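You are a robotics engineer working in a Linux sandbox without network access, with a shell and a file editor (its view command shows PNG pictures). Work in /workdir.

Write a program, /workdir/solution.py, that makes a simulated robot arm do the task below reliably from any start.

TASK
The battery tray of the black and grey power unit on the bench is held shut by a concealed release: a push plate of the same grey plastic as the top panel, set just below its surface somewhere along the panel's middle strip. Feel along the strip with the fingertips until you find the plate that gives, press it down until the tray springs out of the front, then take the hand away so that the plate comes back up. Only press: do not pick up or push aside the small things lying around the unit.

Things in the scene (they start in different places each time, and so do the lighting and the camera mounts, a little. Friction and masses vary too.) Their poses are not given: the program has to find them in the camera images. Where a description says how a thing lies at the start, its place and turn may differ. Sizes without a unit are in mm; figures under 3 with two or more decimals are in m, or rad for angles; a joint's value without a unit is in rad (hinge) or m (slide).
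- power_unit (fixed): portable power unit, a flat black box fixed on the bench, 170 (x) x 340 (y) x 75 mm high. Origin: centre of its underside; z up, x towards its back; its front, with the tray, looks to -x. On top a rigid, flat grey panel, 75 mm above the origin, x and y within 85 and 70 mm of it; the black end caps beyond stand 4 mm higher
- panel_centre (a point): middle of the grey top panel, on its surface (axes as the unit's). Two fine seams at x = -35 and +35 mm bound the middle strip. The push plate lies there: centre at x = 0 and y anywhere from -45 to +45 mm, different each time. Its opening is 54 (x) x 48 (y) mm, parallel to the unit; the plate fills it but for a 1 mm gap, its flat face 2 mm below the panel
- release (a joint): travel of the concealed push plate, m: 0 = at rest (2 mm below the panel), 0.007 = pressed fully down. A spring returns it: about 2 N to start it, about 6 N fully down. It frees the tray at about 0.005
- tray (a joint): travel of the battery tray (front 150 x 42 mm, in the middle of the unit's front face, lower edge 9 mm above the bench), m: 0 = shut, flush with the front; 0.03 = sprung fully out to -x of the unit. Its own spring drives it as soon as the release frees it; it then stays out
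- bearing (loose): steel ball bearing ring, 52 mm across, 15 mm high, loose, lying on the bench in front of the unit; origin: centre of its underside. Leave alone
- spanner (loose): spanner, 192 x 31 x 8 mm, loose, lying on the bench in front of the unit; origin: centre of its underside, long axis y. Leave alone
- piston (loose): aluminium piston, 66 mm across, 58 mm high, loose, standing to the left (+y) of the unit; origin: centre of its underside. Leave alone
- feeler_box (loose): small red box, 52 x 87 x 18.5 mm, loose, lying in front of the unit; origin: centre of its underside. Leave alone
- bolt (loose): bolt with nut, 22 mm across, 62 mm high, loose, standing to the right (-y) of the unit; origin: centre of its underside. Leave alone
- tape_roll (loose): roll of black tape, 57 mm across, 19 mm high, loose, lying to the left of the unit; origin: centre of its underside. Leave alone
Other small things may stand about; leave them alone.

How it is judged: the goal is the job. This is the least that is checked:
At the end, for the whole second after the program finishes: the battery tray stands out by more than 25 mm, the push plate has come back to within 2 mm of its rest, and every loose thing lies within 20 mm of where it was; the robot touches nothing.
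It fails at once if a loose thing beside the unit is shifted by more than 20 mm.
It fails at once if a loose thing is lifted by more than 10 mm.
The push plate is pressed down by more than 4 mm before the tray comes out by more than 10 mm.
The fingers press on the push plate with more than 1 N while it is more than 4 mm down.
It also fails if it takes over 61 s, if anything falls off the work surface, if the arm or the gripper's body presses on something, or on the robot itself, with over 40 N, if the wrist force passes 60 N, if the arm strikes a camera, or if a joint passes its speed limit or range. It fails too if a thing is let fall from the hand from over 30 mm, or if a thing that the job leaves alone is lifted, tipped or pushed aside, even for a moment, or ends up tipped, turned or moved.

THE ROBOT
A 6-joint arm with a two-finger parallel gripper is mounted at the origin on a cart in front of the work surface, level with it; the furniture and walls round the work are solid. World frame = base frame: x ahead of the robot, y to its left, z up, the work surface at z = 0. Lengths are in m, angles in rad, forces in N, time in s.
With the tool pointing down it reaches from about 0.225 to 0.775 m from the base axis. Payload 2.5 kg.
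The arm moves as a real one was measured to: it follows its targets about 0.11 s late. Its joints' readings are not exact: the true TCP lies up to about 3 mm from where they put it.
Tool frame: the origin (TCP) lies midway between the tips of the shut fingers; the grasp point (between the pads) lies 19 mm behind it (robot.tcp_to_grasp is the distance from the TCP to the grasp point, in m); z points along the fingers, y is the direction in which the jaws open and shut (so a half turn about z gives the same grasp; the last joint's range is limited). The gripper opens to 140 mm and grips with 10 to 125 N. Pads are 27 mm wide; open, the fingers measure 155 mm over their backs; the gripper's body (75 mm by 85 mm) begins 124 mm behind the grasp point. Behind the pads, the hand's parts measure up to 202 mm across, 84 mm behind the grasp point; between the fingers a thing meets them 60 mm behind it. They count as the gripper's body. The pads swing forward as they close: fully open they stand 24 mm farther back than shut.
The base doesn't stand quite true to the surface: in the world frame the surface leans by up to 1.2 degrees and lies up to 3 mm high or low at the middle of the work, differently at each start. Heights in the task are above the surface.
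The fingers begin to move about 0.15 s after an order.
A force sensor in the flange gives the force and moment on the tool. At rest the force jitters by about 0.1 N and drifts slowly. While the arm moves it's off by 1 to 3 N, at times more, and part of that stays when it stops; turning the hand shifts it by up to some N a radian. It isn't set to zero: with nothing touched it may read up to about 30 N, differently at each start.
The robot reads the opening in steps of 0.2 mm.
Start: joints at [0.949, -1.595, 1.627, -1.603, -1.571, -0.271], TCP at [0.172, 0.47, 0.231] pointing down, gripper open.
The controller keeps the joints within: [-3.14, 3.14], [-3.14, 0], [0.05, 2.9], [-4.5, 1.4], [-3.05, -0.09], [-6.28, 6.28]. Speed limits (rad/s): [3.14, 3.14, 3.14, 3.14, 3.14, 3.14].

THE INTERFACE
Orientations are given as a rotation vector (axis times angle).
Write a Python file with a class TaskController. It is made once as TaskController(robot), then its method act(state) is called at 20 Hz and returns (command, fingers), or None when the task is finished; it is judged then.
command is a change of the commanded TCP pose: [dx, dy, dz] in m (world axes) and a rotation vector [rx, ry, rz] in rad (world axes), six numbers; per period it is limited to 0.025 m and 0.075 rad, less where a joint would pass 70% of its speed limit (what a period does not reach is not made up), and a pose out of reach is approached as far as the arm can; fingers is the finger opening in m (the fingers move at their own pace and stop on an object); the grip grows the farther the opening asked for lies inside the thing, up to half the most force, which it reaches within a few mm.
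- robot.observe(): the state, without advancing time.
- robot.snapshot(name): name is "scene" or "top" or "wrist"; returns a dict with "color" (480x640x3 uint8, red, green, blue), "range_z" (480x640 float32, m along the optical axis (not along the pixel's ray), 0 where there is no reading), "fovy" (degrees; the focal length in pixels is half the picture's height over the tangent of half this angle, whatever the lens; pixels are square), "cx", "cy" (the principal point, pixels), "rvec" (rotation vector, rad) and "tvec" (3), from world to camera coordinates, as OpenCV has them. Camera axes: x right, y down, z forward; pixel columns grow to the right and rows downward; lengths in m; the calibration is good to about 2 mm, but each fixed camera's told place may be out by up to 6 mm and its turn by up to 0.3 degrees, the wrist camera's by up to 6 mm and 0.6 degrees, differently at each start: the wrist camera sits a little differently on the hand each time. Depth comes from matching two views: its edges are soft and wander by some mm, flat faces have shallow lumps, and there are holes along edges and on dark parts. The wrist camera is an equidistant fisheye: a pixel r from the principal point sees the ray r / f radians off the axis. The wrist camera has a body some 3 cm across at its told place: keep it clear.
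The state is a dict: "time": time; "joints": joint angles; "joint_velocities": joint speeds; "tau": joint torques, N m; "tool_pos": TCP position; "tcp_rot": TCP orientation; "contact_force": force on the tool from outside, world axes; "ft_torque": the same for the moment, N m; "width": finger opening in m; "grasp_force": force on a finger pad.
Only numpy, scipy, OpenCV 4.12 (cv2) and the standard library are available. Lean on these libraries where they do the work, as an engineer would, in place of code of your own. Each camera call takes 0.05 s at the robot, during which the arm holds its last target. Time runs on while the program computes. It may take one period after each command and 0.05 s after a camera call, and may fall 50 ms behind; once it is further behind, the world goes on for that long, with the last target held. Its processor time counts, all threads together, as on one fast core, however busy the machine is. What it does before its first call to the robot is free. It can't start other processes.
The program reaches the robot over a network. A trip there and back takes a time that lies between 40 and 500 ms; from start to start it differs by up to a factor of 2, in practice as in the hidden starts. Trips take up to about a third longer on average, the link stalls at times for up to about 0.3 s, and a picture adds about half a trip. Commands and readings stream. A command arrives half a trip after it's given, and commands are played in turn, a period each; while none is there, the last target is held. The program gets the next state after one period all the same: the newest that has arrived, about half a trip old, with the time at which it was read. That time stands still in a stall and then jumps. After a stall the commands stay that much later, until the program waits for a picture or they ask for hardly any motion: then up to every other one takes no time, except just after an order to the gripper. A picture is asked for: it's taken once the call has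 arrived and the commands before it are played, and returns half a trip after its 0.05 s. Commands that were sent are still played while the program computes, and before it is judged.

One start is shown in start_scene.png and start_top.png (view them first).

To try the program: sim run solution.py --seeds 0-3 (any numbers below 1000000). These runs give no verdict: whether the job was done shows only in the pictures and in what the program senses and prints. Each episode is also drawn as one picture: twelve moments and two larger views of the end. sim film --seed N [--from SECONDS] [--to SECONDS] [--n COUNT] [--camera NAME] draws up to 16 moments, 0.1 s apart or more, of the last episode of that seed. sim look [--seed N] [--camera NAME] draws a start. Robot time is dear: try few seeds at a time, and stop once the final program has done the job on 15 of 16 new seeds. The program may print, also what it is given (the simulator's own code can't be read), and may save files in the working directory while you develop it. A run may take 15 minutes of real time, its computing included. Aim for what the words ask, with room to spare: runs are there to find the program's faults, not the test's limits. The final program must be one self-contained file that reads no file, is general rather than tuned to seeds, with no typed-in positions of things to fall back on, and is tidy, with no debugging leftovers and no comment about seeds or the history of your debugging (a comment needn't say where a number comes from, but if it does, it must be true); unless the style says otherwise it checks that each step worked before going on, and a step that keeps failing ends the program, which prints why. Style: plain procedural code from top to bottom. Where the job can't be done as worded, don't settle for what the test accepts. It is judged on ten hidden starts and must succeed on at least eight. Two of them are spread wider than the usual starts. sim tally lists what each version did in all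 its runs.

View /workdir/start_scene.png

View /workdir/start_top.png

```bash
cd /workdir; ls -la; sim --help; sim run --help; sim look --help; nproc
```

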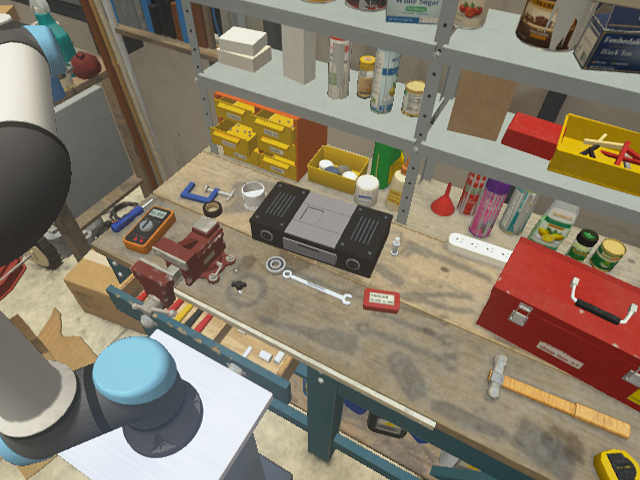

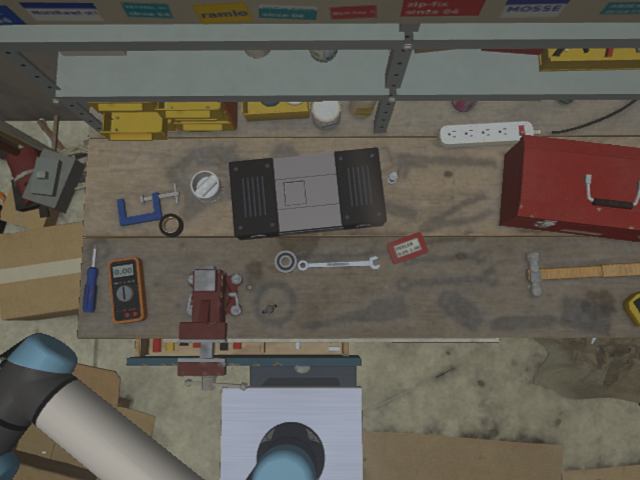

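```text
total 876
drwxr-xr-x  3 agent agent   4096 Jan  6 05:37 .
drwxr-xr-x 23 root  root    4096 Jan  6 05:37 ..
drwxr-xr-x  2 agent agent   4096 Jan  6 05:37 pics
-rw-r--r--  1 agent agent 510878 Jan  1  1970 start_scene.png
-rw-r--r--  1 agent agent 371380 Jan  1  1970 start_top.png
usage: sim [-h] {run,look,film,tally} ...

positional arguments:
  {run,look,film,tally}

options:
  -h, --help            show this help message and exit
usage: sim run [-h] [--seeds SEEDS] [--film] program

positional arguments:
  program

options:
  -h, --help     show this help message and exit
  --seeds SEEDS
  --film
usage: sim look [-h] [--seed SEED] [--camera CAMERA]

options:
  -h, --help       show this help message and exit
  --seed SEED
  --camera CAMERA
4
```

```bash
cd /workdir; mkdir -p data; cat > probe.py <<'E'
import numpy as np, pickle, time, os
class TaskController:
    def __init__(s, robot):
        s.r=robot
        d={n:robot.snapshot(n) for n in ("scene","top","wrist")}
        d['state']=robot.observe()
        print(d['state'], robot.tcp_to_grasp)
        for n in ("scene","top","wrist"): print(n,{k:v for k,v in d[n].items() if k not in('color','range_z')})
        pickle.dump(d,open('data/p%d.pkl'%len(os.listdir('data')),'wb'))
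    def act(s,st): return None
E
sim run probe.py --seeds 0-3; ls data pics; python3 -c "import cv2,scipy,matplotlib"
```

```text
seed 0: ran (1.92 s)
  peaks (forces smoothed over 0.04 s; joint_speed as a share of its limit): {'wrist_N': 0.04, 'joint_speed': 0.0}
  printed:
    {'time': 0.5667, 'joints': array([ 0.948708, -1.5945  ,  1.6272  , -1.603512, -1.5708  , -0.271296]), 'joint_velocities': array([-2.47962390e-03, -1.79623950e-03, -5.30652747e-06,  2.24897629e-03,
            7.51245436e-04,  1.58718155e-03]), 'tau': array([-8.68780411e-03, -2.28065106e+01, -2.36676677e+01, -2.60061871e+00,
           -1.86846881e-02,  1.18909569e-02]), 'tool_pos': array([0.17182012, 0.46956392, 0.23120006]), 'tcp_rot': array([-2.57499516e+00, -1.79972036e+00, -2.51377896e-05]), 'contact_force': array([  8.89294651,  17.14446366, -29.26659986]), 'ft_torque': array([ 0.42338587, -0.53745432, -0.17081284]), 'grasp_force': 0.0, 'width': 0.140049} 0.0188
    scene {'fovy': 57.41338027268711, 'cx': 316.39356656291216, 'cy': 238.889775625724, 'rvec': array([ 2.0878214 , -1.34522341,  0.46115264]), 'tvec': array([-0.28747216,  0.35567595,  0.87780678])}
    top {'fovy': 44.27327581942763, 'cx': 321.173808520175, 'cy': 227.39041408431154, 'rvec': array([ 2.13812417, -2.13402462,  0.15712773]), 'tvec': array([-0.06387363,  0.51758441,  1.31162109])}
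    wrist {'fovy': 65.70646984690485, 'cx': 319.80902527431095, 'cy': 244.06109778370316, 'rvec': array([-2.88887134,  0.51291874,  0.05458388]), 'tvec': array([-0.01784262,  0.46148046,  0.56340206])}
seed 1: ran (1.94 s)
  peaks (forces smoothed over 0.04 s; joint_speed as a share of its limit): {'wrist_N': 0.03, 'joint_speed': 0.0}
  printed:
    {'time': 0.5917, 'joints': array([ 0.948708, -1.5945  ,  1.6272  , -1.603512, -1.5708  , -0.271296]), 'joint_velocities': array([-0.00088854, -0.00011469, -0.00220459, -0.00205921, -0.00164972,
           -0.00185452]), 'tau': array([-4.72951720e-01, -2.19723774e+01, -2.37305877e+01, -2.64872829e+00,
           -1.83565533e-02,  4.43521026e-03]), 'tool_pos': array([0.17182012, 0.46956392, 0.23120006]), 'tcp_rot': array([-2.57499516e+00, -1.79972036e+00, -2.51377896e-05]), 'contact_force': array([  2.52597374, -16.50381813,  -7.53079294]), 'ft_torque': array([-0.17228652,  0.06923318, -0.19319334]), 'grasp_force': 0.0, 'width': 0.140049} 0.0188
    scene {'fovy': 57.41338027268711, 'cx': 316.39356656291216, 'cy': 238.889775625724, 'rvec': array([ 2.11590766, -1.32088118,  0.47513996]), 'tvec': array([-0.28910132,  0.38105837,  0.86287662])}
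    top {'fovy': 44.27327581942763, 'cx': 321.173808520175, 'cy': 227.39041408431154, 'rvec': array([ 2.14480789, -2.18540797,  0.13209094]), 'tvec': array([-0.07060115,  0.48644579,  1.32348443])}
    wrist {'fovy': 65.70646984690485, 'cx': 319.80902527431095, 'cy': 244.06109778370316, 'rvec': array([-2.88887168,  0.51291895,  0.05458381]), 'tvec': array([-0.01784005,  0.46148024,  0.56340466])}
seed 2: ran (1.72 s)
  peaks (forces smoothed over 0.04 s; joint_speed as a share of its limit): {'wrist_N': 0.02, 'joint_speed': 0.0}
  printed:
    {'time': 0.4, 'joints': array([ 0.948696, -1.5945  ,  1.627212, -1.603512, -1.5708  , -0.271308]), 'joint_velocities': array([-0.0014099 , -0.00221879, -0.00218668,  0.00127805, -0.00012323,
            0.00048113]), 'tau': array([ 8.74611468e-02, -2.30071448e+01, -2.36687169e+01, -2.61159372e+00,
           -6.69713999e-03,  6.72506387e-03]), 'tool_pos': array([0.17182326, 0.46955838, 0.23119416]), 'tcp_rot': array([2.57499475e+00, 1.79972007e+00, 7.35912992e-06]), 'contact_force': array([ -0.50521423,  -6.48543167, -24.90626726]), 'ft_torque': array([ 0.20853689,  0.32766952, -0.09417361]), 'grasp_force': 0.0, 'width': 0.140049} 0.0188
    scene {'fovy': 57.41338027268711, 'cx': 316.39356656291216, 'cy': 238.889775625724, 'rvec': array([ 2.10537009, -1.31351614,  0.48191832]), 'tvec': array([-0.30025426,  0.34762771,  0.88131096])}
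    top {'fovy': 44.27327581942763, 'cx': 321.173808520175, 'cy': 227.39041408431154, 'rvec': array([ 2.09884427, -2.16440204,  0.14574833]), 'tvec': array([-0.05960272,  0.50343883,  1.33537276])}
    wrist {'fovy': 65.70646984690485, 'cx': 319.80902527431095, 'cy': 244.06109778370316, 'rvec': array([-2.88887135,  0.51291899,  0.05458388]), 'tvec': array([-0.01784001,  0.46147437,  0.56340786])}
seed 3: ran (1.87 s)
  peaks (forces smoothed over 0.04 s; joint_speed as a share of its limit): {'wrist_N': 0.03, 'joint_speed': 0.0}
  printed:
    {'time': 0.525, 'joints': array([ 0.948708, -1.594512,  1.6272  , -1.603512, -1.5708  , -0.271308]), 'joint_velocities': array([ 3.36267528e-05,  3.12022145e-04,  2.08962727e-03, -2.95521917e-03,
            7.25678776e-05,  3.52235266e-04]), 'tau': array([ 5.46113888e-01, -2.31351956e+01, -2.36626178e+01, -2.59827716e+00,
            3.18463964e-02, -1.15602381e-02]), 'tool_pos': array([0.17181965, 0.46956326, 0.23120584]), 'tcp_rot': array([-2.57498110e+00, -1.79973352e+00, -4.29164054e-05]), 'contact_force': array([ 8.08086039, -0.21695278,  0.6767487 ]), 'ft_torque': array([ 0.0043255 , -0.10061678, -0.06413234]), 'grasp_force': 0.0, 'width': 0.140049} 0.0188
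    scene {'fovy': 57.41338027268711, 'cx': 316.39356656291216, 'cy': 238.889775625724, 'rvec': array([ 2.13207475, -1.24904017,  0.51037019]), 'tvec': array([-0.29719202,  0.34553966,  0.86985347])}
    top {'fovy': 44.27327581942763, 'cx': 321.173808520175, 'cy': 227.39041408431154, 'rvec': array([ 2.12038817, -2.14830656,  0.15979416]), 'tvec': array([-0.06882541,  0.49767756,  1.32417883])}
    wrist {'fovy': 65.70646984690485, 'cx': 319.80902527431095, 'cy': 244.06109778370316, 'rvec': array([-2.88887144,  0.51291885,  0.05458373]), 'tvec': array([-0.01784211,  0.46147929,  0.56340321])}
4 run
data:
p0.pkl
p1.pkl
p2.pkl
p3.pkl

pics:
Traceback (most recent call last):
  File "<string>", line 1, in <module>
    import cv2,scipy,matplotlib
ModuleNotFoundError: No module named 'matplotlib'
```

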